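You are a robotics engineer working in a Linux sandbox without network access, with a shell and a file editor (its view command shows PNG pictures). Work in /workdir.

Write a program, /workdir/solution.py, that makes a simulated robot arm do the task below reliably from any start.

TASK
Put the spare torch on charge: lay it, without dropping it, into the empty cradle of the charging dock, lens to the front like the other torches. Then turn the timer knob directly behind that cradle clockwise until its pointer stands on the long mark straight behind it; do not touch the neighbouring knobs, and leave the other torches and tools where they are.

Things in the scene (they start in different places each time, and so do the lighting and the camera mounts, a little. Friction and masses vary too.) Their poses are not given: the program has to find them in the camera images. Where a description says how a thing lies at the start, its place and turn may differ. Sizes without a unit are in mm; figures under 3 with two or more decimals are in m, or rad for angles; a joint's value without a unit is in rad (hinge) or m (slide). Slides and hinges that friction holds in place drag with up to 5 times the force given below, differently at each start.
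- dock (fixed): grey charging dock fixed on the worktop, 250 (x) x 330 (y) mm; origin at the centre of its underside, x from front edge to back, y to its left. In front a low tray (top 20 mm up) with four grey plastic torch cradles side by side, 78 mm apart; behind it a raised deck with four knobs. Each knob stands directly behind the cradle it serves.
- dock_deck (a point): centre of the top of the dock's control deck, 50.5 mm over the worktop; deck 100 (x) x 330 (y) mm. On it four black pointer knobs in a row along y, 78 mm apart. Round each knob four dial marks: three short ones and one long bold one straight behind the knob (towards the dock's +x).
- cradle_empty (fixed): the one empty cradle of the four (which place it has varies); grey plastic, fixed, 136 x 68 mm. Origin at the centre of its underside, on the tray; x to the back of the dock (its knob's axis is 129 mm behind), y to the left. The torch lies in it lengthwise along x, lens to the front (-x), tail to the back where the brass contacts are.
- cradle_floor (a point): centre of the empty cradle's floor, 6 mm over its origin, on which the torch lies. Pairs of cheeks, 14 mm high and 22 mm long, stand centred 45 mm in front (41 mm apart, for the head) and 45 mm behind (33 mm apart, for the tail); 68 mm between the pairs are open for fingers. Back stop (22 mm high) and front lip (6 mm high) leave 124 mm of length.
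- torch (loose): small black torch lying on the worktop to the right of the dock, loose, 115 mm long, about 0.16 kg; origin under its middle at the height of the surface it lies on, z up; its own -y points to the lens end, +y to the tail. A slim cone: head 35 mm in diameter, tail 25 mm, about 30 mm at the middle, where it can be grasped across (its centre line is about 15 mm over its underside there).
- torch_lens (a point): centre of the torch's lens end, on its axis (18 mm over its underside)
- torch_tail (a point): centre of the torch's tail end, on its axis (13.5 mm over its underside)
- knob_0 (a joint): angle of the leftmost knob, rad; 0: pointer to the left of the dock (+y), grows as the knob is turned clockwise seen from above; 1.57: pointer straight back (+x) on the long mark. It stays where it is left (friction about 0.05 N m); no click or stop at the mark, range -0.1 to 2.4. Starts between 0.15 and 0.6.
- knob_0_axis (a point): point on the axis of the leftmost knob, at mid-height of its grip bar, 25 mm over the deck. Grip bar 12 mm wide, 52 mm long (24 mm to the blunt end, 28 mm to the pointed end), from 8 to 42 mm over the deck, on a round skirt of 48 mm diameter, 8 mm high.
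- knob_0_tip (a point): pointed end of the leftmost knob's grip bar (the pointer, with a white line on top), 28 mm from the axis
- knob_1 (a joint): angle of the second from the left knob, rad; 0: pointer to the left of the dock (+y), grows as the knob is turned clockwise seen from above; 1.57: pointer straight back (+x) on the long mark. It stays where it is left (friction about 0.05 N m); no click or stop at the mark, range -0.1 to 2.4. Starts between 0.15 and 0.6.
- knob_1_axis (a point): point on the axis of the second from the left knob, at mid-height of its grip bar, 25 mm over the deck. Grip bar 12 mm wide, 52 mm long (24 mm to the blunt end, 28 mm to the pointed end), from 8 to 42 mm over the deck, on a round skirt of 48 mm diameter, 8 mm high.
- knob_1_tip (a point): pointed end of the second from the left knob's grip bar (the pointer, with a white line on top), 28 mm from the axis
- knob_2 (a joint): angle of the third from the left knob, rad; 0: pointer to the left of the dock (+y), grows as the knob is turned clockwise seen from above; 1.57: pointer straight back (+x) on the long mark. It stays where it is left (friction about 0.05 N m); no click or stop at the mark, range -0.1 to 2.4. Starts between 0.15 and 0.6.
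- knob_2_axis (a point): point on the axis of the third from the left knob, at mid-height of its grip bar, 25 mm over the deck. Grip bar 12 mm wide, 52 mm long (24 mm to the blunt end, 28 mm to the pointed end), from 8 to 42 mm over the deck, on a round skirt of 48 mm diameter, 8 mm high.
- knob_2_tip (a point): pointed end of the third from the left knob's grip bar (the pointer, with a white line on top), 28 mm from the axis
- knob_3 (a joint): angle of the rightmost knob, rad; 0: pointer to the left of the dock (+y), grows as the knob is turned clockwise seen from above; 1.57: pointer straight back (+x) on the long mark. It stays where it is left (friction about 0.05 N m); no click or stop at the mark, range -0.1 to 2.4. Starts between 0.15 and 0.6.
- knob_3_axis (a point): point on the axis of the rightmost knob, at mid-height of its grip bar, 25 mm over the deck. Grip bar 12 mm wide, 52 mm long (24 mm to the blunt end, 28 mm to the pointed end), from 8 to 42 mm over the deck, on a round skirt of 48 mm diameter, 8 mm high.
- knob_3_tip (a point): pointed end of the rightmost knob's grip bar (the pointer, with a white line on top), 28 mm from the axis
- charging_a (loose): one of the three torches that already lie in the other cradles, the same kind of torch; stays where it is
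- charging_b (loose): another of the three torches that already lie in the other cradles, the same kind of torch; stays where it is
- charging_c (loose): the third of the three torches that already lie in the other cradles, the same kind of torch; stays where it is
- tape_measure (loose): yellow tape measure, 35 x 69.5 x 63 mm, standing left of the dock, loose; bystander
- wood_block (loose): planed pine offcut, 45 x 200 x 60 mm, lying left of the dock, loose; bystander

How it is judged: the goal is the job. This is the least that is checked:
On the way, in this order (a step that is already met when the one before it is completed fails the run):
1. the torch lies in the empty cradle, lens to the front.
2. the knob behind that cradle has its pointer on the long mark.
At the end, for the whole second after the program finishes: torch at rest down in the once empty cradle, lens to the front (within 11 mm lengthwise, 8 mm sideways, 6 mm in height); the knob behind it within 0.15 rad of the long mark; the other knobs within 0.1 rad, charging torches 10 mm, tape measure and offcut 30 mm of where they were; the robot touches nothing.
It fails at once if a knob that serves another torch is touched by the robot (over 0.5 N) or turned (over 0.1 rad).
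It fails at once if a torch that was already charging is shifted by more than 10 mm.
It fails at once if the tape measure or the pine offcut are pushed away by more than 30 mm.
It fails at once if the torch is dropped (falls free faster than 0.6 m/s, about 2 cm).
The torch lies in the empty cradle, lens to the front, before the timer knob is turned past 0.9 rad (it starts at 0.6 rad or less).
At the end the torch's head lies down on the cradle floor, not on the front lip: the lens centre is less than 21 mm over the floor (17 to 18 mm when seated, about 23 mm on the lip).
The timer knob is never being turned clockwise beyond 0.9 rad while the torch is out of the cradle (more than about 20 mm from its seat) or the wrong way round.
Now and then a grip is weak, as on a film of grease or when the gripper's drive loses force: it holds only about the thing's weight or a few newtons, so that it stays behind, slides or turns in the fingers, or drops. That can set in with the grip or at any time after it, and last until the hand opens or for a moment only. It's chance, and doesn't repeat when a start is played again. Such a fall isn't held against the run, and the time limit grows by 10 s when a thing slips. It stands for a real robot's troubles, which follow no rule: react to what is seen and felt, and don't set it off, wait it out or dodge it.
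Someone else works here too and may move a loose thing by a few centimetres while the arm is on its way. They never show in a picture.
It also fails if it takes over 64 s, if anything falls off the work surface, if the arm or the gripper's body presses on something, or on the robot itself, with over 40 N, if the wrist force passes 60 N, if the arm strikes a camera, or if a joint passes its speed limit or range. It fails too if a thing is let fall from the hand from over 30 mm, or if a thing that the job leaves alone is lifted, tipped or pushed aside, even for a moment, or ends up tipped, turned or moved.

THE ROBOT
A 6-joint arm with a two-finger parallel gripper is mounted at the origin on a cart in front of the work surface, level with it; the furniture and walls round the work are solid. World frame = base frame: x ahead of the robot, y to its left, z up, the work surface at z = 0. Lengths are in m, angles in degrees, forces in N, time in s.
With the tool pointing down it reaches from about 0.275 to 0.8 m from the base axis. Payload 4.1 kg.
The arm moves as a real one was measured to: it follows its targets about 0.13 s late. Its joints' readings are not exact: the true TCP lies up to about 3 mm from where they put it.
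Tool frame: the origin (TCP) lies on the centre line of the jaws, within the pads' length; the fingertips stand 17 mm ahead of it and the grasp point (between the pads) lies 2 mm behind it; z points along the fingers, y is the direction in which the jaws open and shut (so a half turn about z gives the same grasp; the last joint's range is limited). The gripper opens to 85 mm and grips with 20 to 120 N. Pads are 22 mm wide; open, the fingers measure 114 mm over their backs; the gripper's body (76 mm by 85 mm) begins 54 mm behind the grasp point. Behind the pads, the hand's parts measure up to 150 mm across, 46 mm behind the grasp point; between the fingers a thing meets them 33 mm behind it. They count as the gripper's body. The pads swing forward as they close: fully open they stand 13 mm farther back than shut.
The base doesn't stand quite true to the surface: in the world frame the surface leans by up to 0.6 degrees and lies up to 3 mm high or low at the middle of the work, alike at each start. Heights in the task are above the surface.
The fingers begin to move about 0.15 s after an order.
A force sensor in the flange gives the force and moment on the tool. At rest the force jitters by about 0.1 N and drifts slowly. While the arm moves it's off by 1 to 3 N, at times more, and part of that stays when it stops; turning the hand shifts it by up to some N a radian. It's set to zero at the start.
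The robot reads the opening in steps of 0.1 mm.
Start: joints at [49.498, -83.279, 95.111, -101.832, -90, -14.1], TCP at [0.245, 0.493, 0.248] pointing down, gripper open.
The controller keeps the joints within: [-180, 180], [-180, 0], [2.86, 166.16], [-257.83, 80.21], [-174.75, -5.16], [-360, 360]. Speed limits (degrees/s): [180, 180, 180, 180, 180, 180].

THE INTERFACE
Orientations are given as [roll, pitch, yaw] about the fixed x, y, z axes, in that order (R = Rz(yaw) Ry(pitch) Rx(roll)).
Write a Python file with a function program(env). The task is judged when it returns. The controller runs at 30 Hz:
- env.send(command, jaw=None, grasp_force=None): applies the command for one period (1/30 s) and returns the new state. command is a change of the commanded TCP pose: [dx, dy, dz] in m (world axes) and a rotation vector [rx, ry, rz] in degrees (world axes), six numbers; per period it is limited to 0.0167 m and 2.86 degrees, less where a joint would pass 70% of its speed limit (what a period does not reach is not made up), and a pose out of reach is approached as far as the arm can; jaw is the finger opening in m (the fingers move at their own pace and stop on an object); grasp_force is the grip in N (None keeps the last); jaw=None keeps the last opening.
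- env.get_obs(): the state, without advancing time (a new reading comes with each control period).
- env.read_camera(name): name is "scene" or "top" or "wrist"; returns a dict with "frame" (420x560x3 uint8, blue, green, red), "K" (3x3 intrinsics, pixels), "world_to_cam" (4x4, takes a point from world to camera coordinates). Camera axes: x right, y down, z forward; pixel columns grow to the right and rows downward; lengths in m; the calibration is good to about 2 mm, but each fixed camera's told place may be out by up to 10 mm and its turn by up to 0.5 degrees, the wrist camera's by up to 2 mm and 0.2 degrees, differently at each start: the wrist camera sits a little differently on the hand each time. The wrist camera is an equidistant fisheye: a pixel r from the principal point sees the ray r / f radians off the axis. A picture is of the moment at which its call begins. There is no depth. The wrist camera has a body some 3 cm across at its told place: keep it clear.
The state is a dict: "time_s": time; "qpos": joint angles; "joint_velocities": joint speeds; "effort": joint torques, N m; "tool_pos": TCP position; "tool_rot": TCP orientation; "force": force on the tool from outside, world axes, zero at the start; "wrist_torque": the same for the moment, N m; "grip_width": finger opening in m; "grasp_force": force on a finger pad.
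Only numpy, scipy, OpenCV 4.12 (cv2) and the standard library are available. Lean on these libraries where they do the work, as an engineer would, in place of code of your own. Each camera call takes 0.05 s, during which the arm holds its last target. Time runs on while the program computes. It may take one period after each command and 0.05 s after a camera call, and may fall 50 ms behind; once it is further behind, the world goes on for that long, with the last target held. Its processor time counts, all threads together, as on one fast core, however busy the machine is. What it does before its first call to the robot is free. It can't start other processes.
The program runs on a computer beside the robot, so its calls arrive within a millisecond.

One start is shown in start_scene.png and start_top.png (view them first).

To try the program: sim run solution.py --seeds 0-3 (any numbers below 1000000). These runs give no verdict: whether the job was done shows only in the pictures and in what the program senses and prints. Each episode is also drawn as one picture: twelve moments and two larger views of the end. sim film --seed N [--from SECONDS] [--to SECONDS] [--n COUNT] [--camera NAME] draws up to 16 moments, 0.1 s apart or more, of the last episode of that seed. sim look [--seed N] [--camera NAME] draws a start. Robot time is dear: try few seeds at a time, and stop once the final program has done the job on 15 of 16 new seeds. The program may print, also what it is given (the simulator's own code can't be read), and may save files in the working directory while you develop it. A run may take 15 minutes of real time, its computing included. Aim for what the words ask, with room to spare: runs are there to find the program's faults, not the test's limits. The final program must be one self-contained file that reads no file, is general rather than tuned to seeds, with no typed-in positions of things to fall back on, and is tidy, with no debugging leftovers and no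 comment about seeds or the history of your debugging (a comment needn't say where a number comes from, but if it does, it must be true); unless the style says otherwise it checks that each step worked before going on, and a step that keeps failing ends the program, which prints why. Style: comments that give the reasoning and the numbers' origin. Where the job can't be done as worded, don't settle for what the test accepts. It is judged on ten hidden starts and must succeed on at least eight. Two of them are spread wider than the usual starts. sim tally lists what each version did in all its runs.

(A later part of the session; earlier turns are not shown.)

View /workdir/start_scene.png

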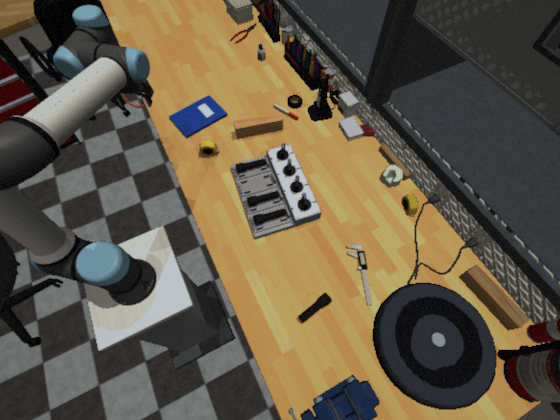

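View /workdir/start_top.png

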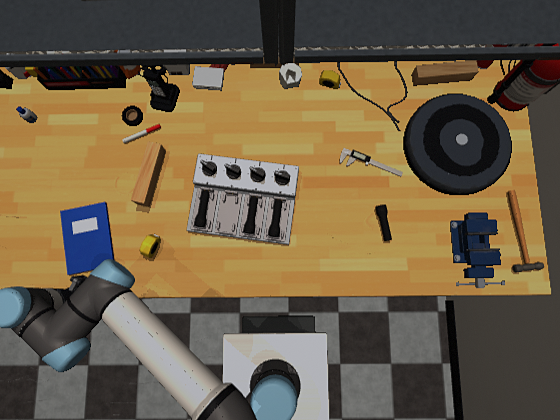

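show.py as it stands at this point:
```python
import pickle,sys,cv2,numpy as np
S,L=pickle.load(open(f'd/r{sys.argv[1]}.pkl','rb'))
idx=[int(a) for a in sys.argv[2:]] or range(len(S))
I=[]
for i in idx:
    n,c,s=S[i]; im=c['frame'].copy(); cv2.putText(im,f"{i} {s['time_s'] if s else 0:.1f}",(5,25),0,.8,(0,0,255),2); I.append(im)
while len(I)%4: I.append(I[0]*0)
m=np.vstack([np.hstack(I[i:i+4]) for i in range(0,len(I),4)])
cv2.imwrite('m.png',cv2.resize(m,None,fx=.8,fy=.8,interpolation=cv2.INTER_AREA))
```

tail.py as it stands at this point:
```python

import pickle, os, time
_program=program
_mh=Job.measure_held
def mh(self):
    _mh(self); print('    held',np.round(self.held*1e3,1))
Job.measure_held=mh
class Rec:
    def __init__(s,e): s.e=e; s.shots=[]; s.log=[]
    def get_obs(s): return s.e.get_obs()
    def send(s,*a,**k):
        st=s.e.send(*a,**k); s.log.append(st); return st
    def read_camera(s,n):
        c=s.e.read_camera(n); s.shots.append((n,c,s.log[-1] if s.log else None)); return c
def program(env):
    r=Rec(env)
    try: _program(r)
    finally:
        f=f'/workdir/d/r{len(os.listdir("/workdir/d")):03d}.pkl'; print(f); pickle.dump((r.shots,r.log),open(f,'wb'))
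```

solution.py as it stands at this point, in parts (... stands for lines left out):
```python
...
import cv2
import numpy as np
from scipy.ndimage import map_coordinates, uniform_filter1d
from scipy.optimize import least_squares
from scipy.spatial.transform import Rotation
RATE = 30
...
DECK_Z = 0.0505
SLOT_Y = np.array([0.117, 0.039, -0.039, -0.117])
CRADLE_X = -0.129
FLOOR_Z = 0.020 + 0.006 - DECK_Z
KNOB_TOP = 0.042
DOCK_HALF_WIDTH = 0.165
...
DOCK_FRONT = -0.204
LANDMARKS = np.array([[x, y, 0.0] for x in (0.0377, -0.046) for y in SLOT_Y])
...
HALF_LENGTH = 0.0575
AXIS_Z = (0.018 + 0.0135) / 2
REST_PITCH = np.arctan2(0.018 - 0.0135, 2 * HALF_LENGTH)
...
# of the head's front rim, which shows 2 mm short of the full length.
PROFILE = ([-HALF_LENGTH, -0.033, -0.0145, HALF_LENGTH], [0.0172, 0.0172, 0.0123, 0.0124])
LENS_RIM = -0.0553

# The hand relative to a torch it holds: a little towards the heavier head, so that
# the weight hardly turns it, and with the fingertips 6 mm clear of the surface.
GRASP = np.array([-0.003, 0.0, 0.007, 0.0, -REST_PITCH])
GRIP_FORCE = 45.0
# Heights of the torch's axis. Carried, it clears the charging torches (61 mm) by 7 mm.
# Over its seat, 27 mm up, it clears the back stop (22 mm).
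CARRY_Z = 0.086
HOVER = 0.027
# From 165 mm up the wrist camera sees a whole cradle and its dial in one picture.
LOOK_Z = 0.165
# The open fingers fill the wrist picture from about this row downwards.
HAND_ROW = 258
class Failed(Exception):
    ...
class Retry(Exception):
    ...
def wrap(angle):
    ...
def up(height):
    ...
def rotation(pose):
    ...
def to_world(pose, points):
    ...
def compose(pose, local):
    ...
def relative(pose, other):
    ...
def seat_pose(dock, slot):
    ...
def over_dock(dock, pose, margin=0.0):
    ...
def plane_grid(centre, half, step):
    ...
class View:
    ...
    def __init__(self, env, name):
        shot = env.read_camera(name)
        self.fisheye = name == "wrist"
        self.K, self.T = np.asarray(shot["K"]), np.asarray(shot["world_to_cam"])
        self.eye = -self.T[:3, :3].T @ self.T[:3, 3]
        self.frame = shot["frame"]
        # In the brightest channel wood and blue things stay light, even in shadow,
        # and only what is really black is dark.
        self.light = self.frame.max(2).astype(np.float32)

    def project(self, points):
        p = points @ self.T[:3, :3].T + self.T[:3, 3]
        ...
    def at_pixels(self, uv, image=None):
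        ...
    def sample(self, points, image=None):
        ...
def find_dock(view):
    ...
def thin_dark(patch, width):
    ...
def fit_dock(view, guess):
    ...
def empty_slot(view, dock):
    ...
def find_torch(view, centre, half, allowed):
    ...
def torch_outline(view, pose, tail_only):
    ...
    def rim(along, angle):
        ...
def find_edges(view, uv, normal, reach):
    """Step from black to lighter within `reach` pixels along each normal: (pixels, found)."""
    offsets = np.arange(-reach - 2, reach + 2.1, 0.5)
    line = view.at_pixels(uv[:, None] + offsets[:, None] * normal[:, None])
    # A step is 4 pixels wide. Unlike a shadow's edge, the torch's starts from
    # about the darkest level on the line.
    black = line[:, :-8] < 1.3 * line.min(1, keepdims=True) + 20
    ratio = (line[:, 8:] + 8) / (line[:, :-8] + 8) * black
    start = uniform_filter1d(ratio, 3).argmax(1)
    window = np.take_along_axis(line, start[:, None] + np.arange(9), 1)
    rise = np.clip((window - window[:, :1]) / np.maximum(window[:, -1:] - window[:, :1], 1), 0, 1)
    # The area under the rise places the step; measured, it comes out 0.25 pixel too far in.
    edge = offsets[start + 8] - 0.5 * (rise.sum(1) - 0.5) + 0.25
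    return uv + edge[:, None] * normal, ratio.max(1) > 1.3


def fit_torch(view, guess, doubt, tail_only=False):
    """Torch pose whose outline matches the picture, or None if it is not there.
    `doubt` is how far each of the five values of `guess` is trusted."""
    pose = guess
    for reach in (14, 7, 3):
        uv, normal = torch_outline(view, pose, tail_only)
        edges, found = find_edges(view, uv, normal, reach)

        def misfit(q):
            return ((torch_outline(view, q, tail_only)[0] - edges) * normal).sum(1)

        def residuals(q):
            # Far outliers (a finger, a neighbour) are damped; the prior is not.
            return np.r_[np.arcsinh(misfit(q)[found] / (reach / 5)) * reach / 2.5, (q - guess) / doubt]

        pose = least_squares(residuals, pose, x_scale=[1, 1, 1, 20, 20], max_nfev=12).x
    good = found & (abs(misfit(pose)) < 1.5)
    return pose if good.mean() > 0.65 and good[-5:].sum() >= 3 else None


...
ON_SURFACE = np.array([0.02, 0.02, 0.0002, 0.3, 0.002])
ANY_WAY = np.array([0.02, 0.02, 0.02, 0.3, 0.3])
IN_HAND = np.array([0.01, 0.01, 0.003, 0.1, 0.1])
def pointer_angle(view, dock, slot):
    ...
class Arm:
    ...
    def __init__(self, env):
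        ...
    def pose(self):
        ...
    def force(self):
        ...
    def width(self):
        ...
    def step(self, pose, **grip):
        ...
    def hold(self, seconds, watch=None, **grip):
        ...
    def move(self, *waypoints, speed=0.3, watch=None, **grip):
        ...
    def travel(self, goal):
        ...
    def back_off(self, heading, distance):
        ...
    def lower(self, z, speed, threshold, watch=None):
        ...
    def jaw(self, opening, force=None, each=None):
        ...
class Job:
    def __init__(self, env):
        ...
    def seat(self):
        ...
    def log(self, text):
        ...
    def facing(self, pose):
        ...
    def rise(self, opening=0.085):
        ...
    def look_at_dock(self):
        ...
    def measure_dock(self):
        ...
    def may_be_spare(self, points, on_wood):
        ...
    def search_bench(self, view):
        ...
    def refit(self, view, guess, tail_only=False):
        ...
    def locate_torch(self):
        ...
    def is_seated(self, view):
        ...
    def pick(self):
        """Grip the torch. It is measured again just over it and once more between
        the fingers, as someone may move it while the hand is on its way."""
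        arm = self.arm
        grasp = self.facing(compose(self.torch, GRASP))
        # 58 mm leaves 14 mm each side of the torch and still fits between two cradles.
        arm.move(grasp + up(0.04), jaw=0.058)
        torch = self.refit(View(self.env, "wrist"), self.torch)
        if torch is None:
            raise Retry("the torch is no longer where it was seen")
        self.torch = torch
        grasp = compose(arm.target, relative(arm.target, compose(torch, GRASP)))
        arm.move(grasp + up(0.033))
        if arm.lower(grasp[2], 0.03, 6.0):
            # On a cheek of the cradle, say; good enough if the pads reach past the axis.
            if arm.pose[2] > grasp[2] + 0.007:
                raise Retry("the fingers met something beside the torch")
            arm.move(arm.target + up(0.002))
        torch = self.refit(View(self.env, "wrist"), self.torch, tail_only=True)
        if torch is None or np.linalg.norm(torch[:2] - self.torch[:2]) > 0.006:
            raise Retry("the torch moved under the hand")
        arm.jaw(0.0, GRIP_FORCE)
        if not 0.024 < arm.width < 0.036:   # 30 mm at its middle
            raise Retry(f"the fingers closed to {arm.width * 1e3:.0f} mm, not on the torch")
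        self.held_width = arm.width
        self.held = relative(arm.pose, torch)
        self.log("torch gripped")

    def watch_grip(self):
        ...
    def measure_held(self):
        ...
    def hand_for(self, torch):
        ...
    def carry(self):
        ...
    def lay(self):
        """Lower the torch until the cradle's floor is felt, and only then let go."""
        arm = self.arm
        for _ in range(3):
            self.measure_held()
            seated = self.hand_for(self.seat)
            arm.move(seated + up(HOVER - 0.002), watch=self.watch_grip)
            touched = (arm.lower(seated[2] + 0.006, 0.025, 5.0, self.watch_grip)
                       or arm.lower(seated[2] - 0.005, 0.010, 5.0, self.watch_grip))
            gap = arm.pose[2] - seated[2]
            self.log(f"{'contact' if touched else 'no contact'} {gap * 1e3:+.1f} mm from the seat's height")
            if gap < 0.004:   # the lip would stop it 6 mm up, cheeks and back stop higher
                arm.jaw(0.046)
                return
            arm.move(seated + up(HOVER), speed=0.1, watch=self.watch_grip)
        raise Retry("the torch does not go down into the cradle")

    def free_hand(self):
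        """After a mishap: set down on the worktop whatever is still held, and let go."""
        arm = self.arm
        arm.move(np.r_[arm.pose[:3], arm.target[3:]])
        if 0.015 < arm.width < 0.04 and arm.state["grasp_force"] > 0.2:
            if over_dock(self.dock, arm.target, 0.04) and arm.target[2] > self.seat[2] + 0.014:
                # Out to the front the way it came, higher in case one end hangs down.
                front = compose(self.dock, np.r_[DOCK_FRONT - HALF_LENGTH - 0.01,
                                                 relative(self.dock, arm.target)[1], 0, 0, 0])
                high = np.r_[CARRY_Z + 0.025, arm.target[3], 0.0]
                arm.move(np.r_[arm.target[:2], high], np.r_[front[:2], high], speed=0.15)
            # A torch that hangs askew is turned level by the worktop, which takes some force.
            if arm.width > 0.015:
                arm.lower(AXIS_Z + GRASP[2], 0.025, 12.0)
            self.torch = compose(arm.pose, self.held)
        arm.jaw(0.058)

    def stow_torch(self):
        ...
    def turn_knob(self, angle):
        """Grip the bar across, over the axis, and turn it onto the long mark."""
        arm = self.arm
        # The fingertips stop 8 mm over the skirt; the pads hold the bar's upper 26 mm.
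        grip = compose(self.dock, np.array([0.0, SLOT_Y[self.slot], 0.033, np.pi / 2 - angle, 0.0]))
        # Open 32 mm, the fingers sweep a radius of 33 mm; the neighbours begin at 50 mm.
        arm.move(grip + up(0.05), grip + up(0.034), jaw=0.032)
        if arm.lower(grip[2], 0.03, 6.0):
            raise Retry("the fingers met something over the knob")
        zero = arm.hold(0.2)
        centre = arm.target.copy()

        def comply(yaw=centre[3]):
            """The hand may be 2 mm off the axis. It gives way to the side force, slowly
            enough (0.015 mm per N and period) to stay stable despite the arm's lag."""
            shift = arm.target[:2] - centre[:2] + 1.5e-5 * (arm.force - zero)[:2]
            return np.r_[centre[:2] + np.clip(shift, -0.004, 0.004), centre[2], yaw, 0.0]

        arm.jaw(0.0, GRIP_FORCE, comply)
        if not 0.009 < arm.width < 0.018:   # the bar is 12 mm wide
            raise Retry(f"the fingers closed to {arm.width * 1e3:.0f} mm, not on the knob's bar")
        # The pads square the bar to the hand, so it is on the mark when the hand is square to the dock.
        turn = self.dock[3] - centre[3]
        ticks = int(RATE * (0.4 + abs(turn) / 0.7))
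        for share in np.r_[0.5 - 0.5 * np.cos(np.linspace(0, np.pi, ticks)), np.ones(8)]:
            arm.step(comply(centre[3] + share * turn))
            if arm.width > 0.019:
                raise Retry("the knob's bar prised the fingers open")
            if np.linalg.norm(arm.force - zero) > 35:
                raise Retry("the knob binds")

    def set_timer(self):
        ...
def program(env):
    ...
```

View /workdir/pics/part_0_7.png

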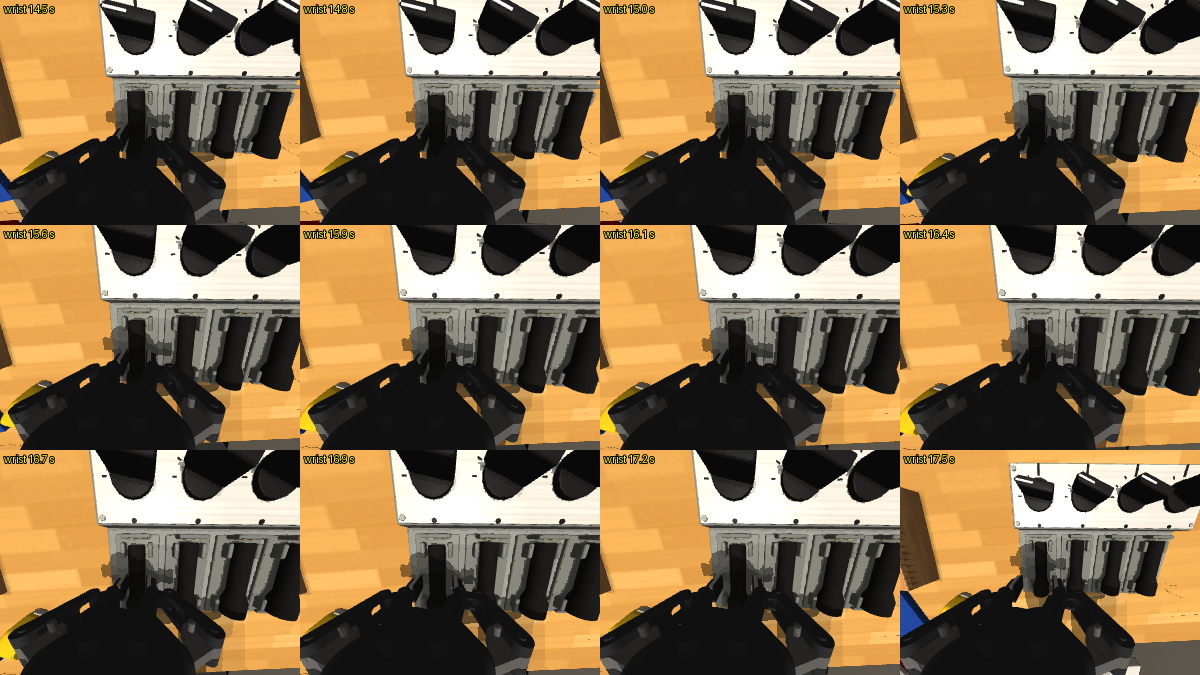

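```bash
cd /workdir; python3 - <<'E'
s=open('solution.py').read()
def rep(a,b):
    global s
    assert s.count(a)==1,a
    s=s.replace(a,b)
rep('''GRIP_FORCE = 45.0
''','''# The torch weighs 1.6 N, and a harder grip on its cone only squeezes it out faster
# when it slips. The knob may drag with 0.25 N m; 45 N across 22 mm pads give 1 N m.
TORCH_FORCE = 25.0
KNOB_FORCE = 45.0
''')
rep("arm.jaw(0.0, GRIP_FORCE)\n","arm.jaw(0.0, TORCH_FORCE)\n")
rep("arm.jaw(0.0, GRIP_FORCE, comply)","arm.jaw(0.0, KNOB_FORCE, comply)")
rep('''        self.light = self.frame.max(2).astype(np.float32)
''','''        self.light = self.frame.max(2).astype(np.float32)
        # That channel saturates on lit wood, which would shift edges; green does not.
        self.green = self.frame[..., 1].astype(np.float32)
''')
rep("offsets[:, None] * normal[:, None])","offsets[:, None] * normal[:, None], view.green)")
rep("1.3 * line.min(1, keepdims=True) + 20","1.3 * line.min(1, keepdims=True) + 16")
rep("    for reach in (14, 7, 3):\n","    # Between the fingers 1 mm is 2.5 pixels, so the first search there reaches farther.\n    for reach in (28, 14, 7, 3) if tail_only else (14, 7, 3):\n")
rep("arm.lower(grasp[2], 0.03, 6.0)","arm.lower(grasp[2], 0.02, 5.0)")
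rep("arm.lower(grip[2], 0.03, 6.0)","arm.lower(grip[2], 0.02, 5.0)")
rep("arm.move(grasp + up(0.033))","arm.move(grasp + up(0.026))")
rep("arm.move(grip + up(0.05), grip + up(0.034), jaw=0.032)","arm.move(grip + up(0.05), grip + up(0.03), jaw=0.032)")
rep('''        """Lower the torch until the cradle's floor is felt, and only then let go."""''',
'''        """Lower the torch until it touches; let go only if it is seen to be in its place."""''')
rep("arm.lower(seated[2] + 0.006, 0.025, 5.0, self.watch_grip)","arm.lower(seated[2] + 0.006, 0.02, 5.0, self.watch_grip)")
rep('''            self.log(f"{'contact' if touched else 'no contact'} {gap * 1e3:+.1f} mm from the seat's height")
            if gap < 0.004:   # the lip would stop it 6 mm up, cheeks and back stop higher
                arm.jaw(0.046)
                return
''','''            self.log(f"{'contact' if touched else 'no contact'} {gap * 1e3:+.1f} mm from the seat's height")
            # It may have slid in the fingers on the way down. The lip would stop it 6 mm up.
            torch = fit_torch(View(self.env, "wrist"), self.torch, IN_HAND, tail_only=True)
            if gap < 0.005 and torch is not None and abs(relative(self.seat, torch)[0]) < 0.003:
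                arm.jaw(0.046)
                return
''')
rep('''            if arm.width > 0.015:
                arm.lower(AXIS_Z + GRASP[2], 0.025, 12.0)
''','''            if arm.width > 0.015:
                arm.lower(AXIS_Z + GRASP[2] + 0.005, 0.025, 4.0)
                arm.lower(AXIS_Z + GRASP[2], 0.012, 10.0)
''')
open('solution.py','w').write(s)
E
cat > inj.py <<'E'

class Inj(Rec):
    t0=None; n=0
    def send(s,c,jaw=None,grasp_force=None):
        st=s.log[-1] if s.log else None
        if st and s.t0 is None and st['grasp_force']>15: s.t0=st['time_s']
        if s.t0 is not None and s.n==0 and TRIG(st,st['time_s']-s.t0): s.n=1; print('  INJECT',round(st['time_s'],2),st['tool_pos'].round(3))
        if s.n:
            if s.n<=DUR: jaw=JAW
            elif s.n==DUR+1 and jaw is None: jaw=0.0
            s.n+=1
        return Rec.send(s,c,jaw=jaw,grasp_force=grasp_force)
def program(env):
    r=Inj(env)
    try: _program(r)
    finally:
        f=f'/workdir/d/r{len(os.listdir("/workdir/d")):03d}.pkl'; print(f); pickle.dump((r.shots,r.log),open(f,'wb'))
E
mk(){ cat solution.py tail.py inj.py > $1.py; echo "TRIG=lambda s,t:$2; DUR=$3; JAW=$4" >> $1.py; }
mk ia "t>2.0" 6 0.036; sim run ia.py --seeds 11
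mk ib "t>2.5 and 0.08>s['tool_pos'][2]" 6 0.036; sim run ib.py --seeds 12
mk ic "t>1.5" 2 0.031; sim run ic.py --seeds 13
```

```text
seed 11: ran (37.62 s, 0.32 s of it while the program computed)
  peaks (forces smoothed over 0.04 s; joint_speed as a share of its limit): {'wrist_N': 23.2, 'joint_speed': 0.41}
  printed:
      2.5 s  dock measured; cradle 2 from the left is empty
      9.3 s  torch gripped
        held [ 2.7  0.9 -8.5 -7.  52.5]
      INJECT 11.18 [ 0.391 -0.292  0.093]
     11.4 s  the torch slid in or out of the fingers; trying again
     18.0 s  torch gripped
        held [ 2.4  0.5 -7.9  2.5 78. ]
        held [ 2.4  0.5 -7.5  4.4 79. ]
        held [ 2.6  0.4 -7.1  3.  64.2]
     25.2 s  contact +1.5 mm from the seat's height
     27.4 s  torch lies +0.4 mm along, -0.5 mm across its seat
     27.4 s  pointer at 0.24 rad
     36.3 s  pointer at 1.56 rad
     36.3 s  done: torch in its cradle, timer on the long mark
    /workdir/d/r014.pkl
seed 11 drawn, picture: /workdir/pics/film_15_11.png
1 run
seed 12: ran (27.37 s, 0.18 s of it while the program computed)
  peaks (forces smoothed over 0.04 s; joint_speed as a share of its limit): {'wrist_N': 3.88, 'joint_speed': 0.53}
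  printed:
      2.5 s  dock measured; cradle 3 from the left is empty
      9.0 s  torch gripped
        held [ 3.   1.4 -5.9 -9.3 63.7]
        held [  3.1   1.4  -5.9 -10.3  63.5]
      INJECT 13.6 [ 0.477 -0.027  0.08 ]
     13.8 s  the torch slid in or out of the fingers; trying again
     17.5 s  torch lies +3.0 mm along, +0.4 mm across its seat
     17.6 s  pointer at 0.40 rad
     26.0 s  pointer at 1.57 rad
     26.0 s  done: torch in its cradle, timer on the long mark
    /workdir/d/r015.pkl
seed 12 drawn, picture: /workdir/pics/film_16_12.png
1 run
seed 13: ran (28.12 s, 0.22 s of it while the program computed)
  peaks (forces smoothed over 0.04 s; joint_speed as a share of its limit): {'wrist_N': 11.98, 'joint_speed': 0.43}; upsets: ['torch was moved 32 mm at 3.3 s']
  printed:
      2.1 s  dock measured; cradle 1 from the left is empty
      8.3 s  torch gripped
        held [  2.    0.5  -6.8 -15.7  -9.4]
      INJECT 9.72 [ 0.472 -0.305  0.093]
        held [ 2.5  0.3 -6.2 -0.3 43.3]
        held [ 2.5  0.1 -5.8  2.5 50.5]
     16.3 s  contact +0.6 mm from the seat's height
     18.4 s  torch lies +0.8 mm along, -0.2 mm across its seat
     18.5 s  pointer at 0.48 rad
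     26.8 s  pointer at 1.55 rad
     26.8 s  done: torch in its cradle, timer on the long mark
    /workdir/d/r016.pkl
seed 13 drawn, picture: /workdir/pics/film_17_13.png
1 run
```

```bash
cd /workdir; cat >> inj.py <<'E'
PH={}
_c=Job.measure_held
def mh2(self):
    _c(self); PH['n']=PH.get('n',0)+1; PH['t']=self.arm.state['time_s']
Job.measure_held=mh2
def after(n,dt,s): return PH.get('n',0)==n and s['time_s']-PH['t']>dt
E
mk(){ cat solution.py tail.py inj.py > $1.py; echo "TRIG=lambda s,t:$2; DUR=$3; JAW=$4" >> $1.py; }
mk ia "after(2,0.42,s)" 6 0.036; sim run ia.py --seeds 14
mk ib "after(1,1.7,s)" 6 0.036; sim run ib.py --seeds 15
mk ic "after(2,0.65,s)" 6 0.036; sim run ic.py --seeds 16
mk id "after(1,0.5,s)" 2 0.0335; sim run id.py --seeds 17
mk ie "s['grasp_force']>35 and s['grip_width']<.015 and abs(s['tool_rot'][2])<35" 40 0.03; sim run ie.py --seeds 18
```

```text
seed 14: ran (36.68 s, 0.24 s of it while the program computed)
  peaks (forces smoothed over 0.04 s; joint_speed as a share of its limit): {'wrist_N': 13.1, 'joint_speed': 0.63}
  printed:
      2.4 s  dock measured; cradle 2 from the left is empty
      7.5 s  torch gripped
        held [ 2.3  0.6 -6.  -3.3 66.2]
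        held [ 2.2  0.8 -6.6 -4.8 58.6]
      INJECT 11.07 [ 0.411 -0.015  0.088]
     11.3 s  the torch slid in or out of the fingers; trying again
     18.8 s  torch gripped
        held [ 1.9  0.8 -8.2 -1.8 45.3]
        held [ 1.9  0.8 -8.3 -1.7 45.8]
        held [ 1.9  0.8 -8.2 -3.2 44.6]
     24.8 s  contact +1.1 mm from the seat's height
     26.9 s  torch lies +0.3 mm along, +0.2 mm across its seat
     27.0 s  pointer at 0.47 rad
     35.3 s  pointer at 1.56 rad
     35.3 s  done: torch in its cradle, timer on the long mark
    /workdir/d/r017.pkl
seed 14 drawn, picture: /workdir/pics/film_18_14.png
1 run
seed 15: ran (35.47 s, 0.13 s of it while the program computed)
  peaks (forces smoothed over 0.04 s; joint_speed as a share of its limit): {'wrist_N': 9.87, 'joint_speed': 0.44}
  printed:
      2.0 s  dock measured; cradle 0 from the left is empty
      7.5 s  torch gripped
        held [  3.1   2.8  -5.9 -15.6  64. ]
      INJECT 10.27 [0.377 0.068 0.092]
     10.5 s  the torch slid in or out of the fingers; trying again
     17.2 s  torch gripped
        held [  2.5   2.3  -4.9 -41.1  88. ]
        held [  2.3   2.2  -4.4 -38.8 102.4]
        held [  2.3   2.2  -4.3 -38.6 103.8]
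     23.0 s  contact +3.6 mm from the seat's height
     25.1 s  torch lies +1.6 mm along, +2.4 mm across its seat
     25.2 s  pointer at 0.18 rad
     34.1 s  pointer at 1.56 rad
     34.1 s  done: torch in its cradle, timer on the long mark
    /workdir/d/r018.pkl
seed 15 drawn, picture: /workdir/pics/film_19_15.png
1 run
seed 16: ran (35.93 s, 0.25 s of it while the program computed)
  peaks (forces smoothed over 0.04 s; joint_speed as a share of its limit): {'wrist_N': 23.09, 'joint_speed': 0.4}; upsets: ['torch was moved 20 mm at 2.3 s']
  printed:
      2.8 s  dock measured; cradle 3 from the left is empty
      7.7 s  torch gripped
        held [  2.9   1.1  -4.3 -18.   34.9]
        held [ 2.9  1.3 -5.  -7.8 83.9]
      INJECT 11.34 [ 0.47  -0.123  0.081]
     11.5 s  the torch slid in or out of the fingers; trying again
     18.2 s  torch gripped
        held [ 2.   1.7 -6.  40.4 89.7]
        held [  1.8   1.5  -5.6  45.7 104.6]
        held [ 1.9  1.6 -5.9 43.2 96.2]
     24.1 s  contact +2.9 mm from the seat's height
     26.3 s  torch lies +1.2 mm along, +3.2 mm across its seat
     26.4 s  pointer at 0.50 rad
     34.6 s  pointer at 1.57 rad
     34.6 s  done: torch in its cradle, timer on the long mark
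    /workdir/d/r019.pkl
seed 16 drawn, picture: /workdir/pics/film_20_16.png
1 run
seed 17: ran (33.72 s, 0.37 s of it while the program computed)
  peaks (forces smoothed over 0.04 s; joint_speed as a share of its limit): {'wrist_N': 9.15, 'joint_speed': 0.35}
  printed:
      2.4 s  dock measured; cradle 2 from the left is empty
      7.6 s  torch gripped
        held [ 3.   1.6 -6.  -7.2 63.7]
      INJECT 9.22 [ 0.435 -0.217  0.093]
      9.4 s  the torch slid in or out of the fingers; trying again
     15.7 s  the fingers met something beside the torch; trying again
     20.9 s  the fingers met something beside the torch; trying again
     26.2 s  the fingers met something beside the torch; trying again
     31.4 s  the fingers met something beside the torch; trying again
    stopped: the torch could not be laid into the cradle in five tries
    /workdir/d/r020.pkl
seed 17 drawn, picture: /workdir/pics/film_21_17.png
1 run
seed 18: ran (34.33 s, 0.17 s of it while the program computed)
  peaks (forces smoothed over 0.04 s; joint_speed as a share of its limit): {'wrist_N': 14.14, 'joint_speed': 0.43}; upsets: ['torch was moved 35 mm at 3.6 s']
  printed:
      2.1 s  dock measured; cradle 2 from the left is empty
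      8.1 s  torch gripped
        held [ 3.1  0.7 -4.5 -4.3 88.1]
        held [ 2.9  0.8 -5.1 -7.  73. ]
        held [ 3.   0.8 -5.  -6.2 69.4]
     15.9 s  contact +1.7 mm from the seat's height
     18.1 s  torch lies +0.3 mm along, +0.1 mm across its seat
     18.1 s  pointer at 0.17 rad
      INJECT 23.56 [0.612 0.111 0.084]
     23.8 s  the knob's bar prised the fingers open; trying again
     25.9 s  pointer at 0.99 rad
     33.0 s  pointer at 1.56 rad
     33.0 s  done: torch in its cradle, timer on the long mark
    /workdir/d/r021.pkl
seed 18 drawn, picture: /workdir/pics/film_22_18.png
1 run
```

```bash
cd /workdir; python3 show.py 020 4 5 6 7 8 9 10 11; cp m.png m1.png; python3 show.py 018 6 7 8 9; cp m.png m2.png; python3 show.py 019 7 8 9 10; cp m.png m3.png; python3 show.py 017 7 8 9 10; python3 -c "
import cv2,numpy as np
cv2.imwrite('m.png',np.vstack([cv2.imread(f) for f in ('m1.png','m2.png','m3.png','m.png')]))"
```

View /workdir/m.png

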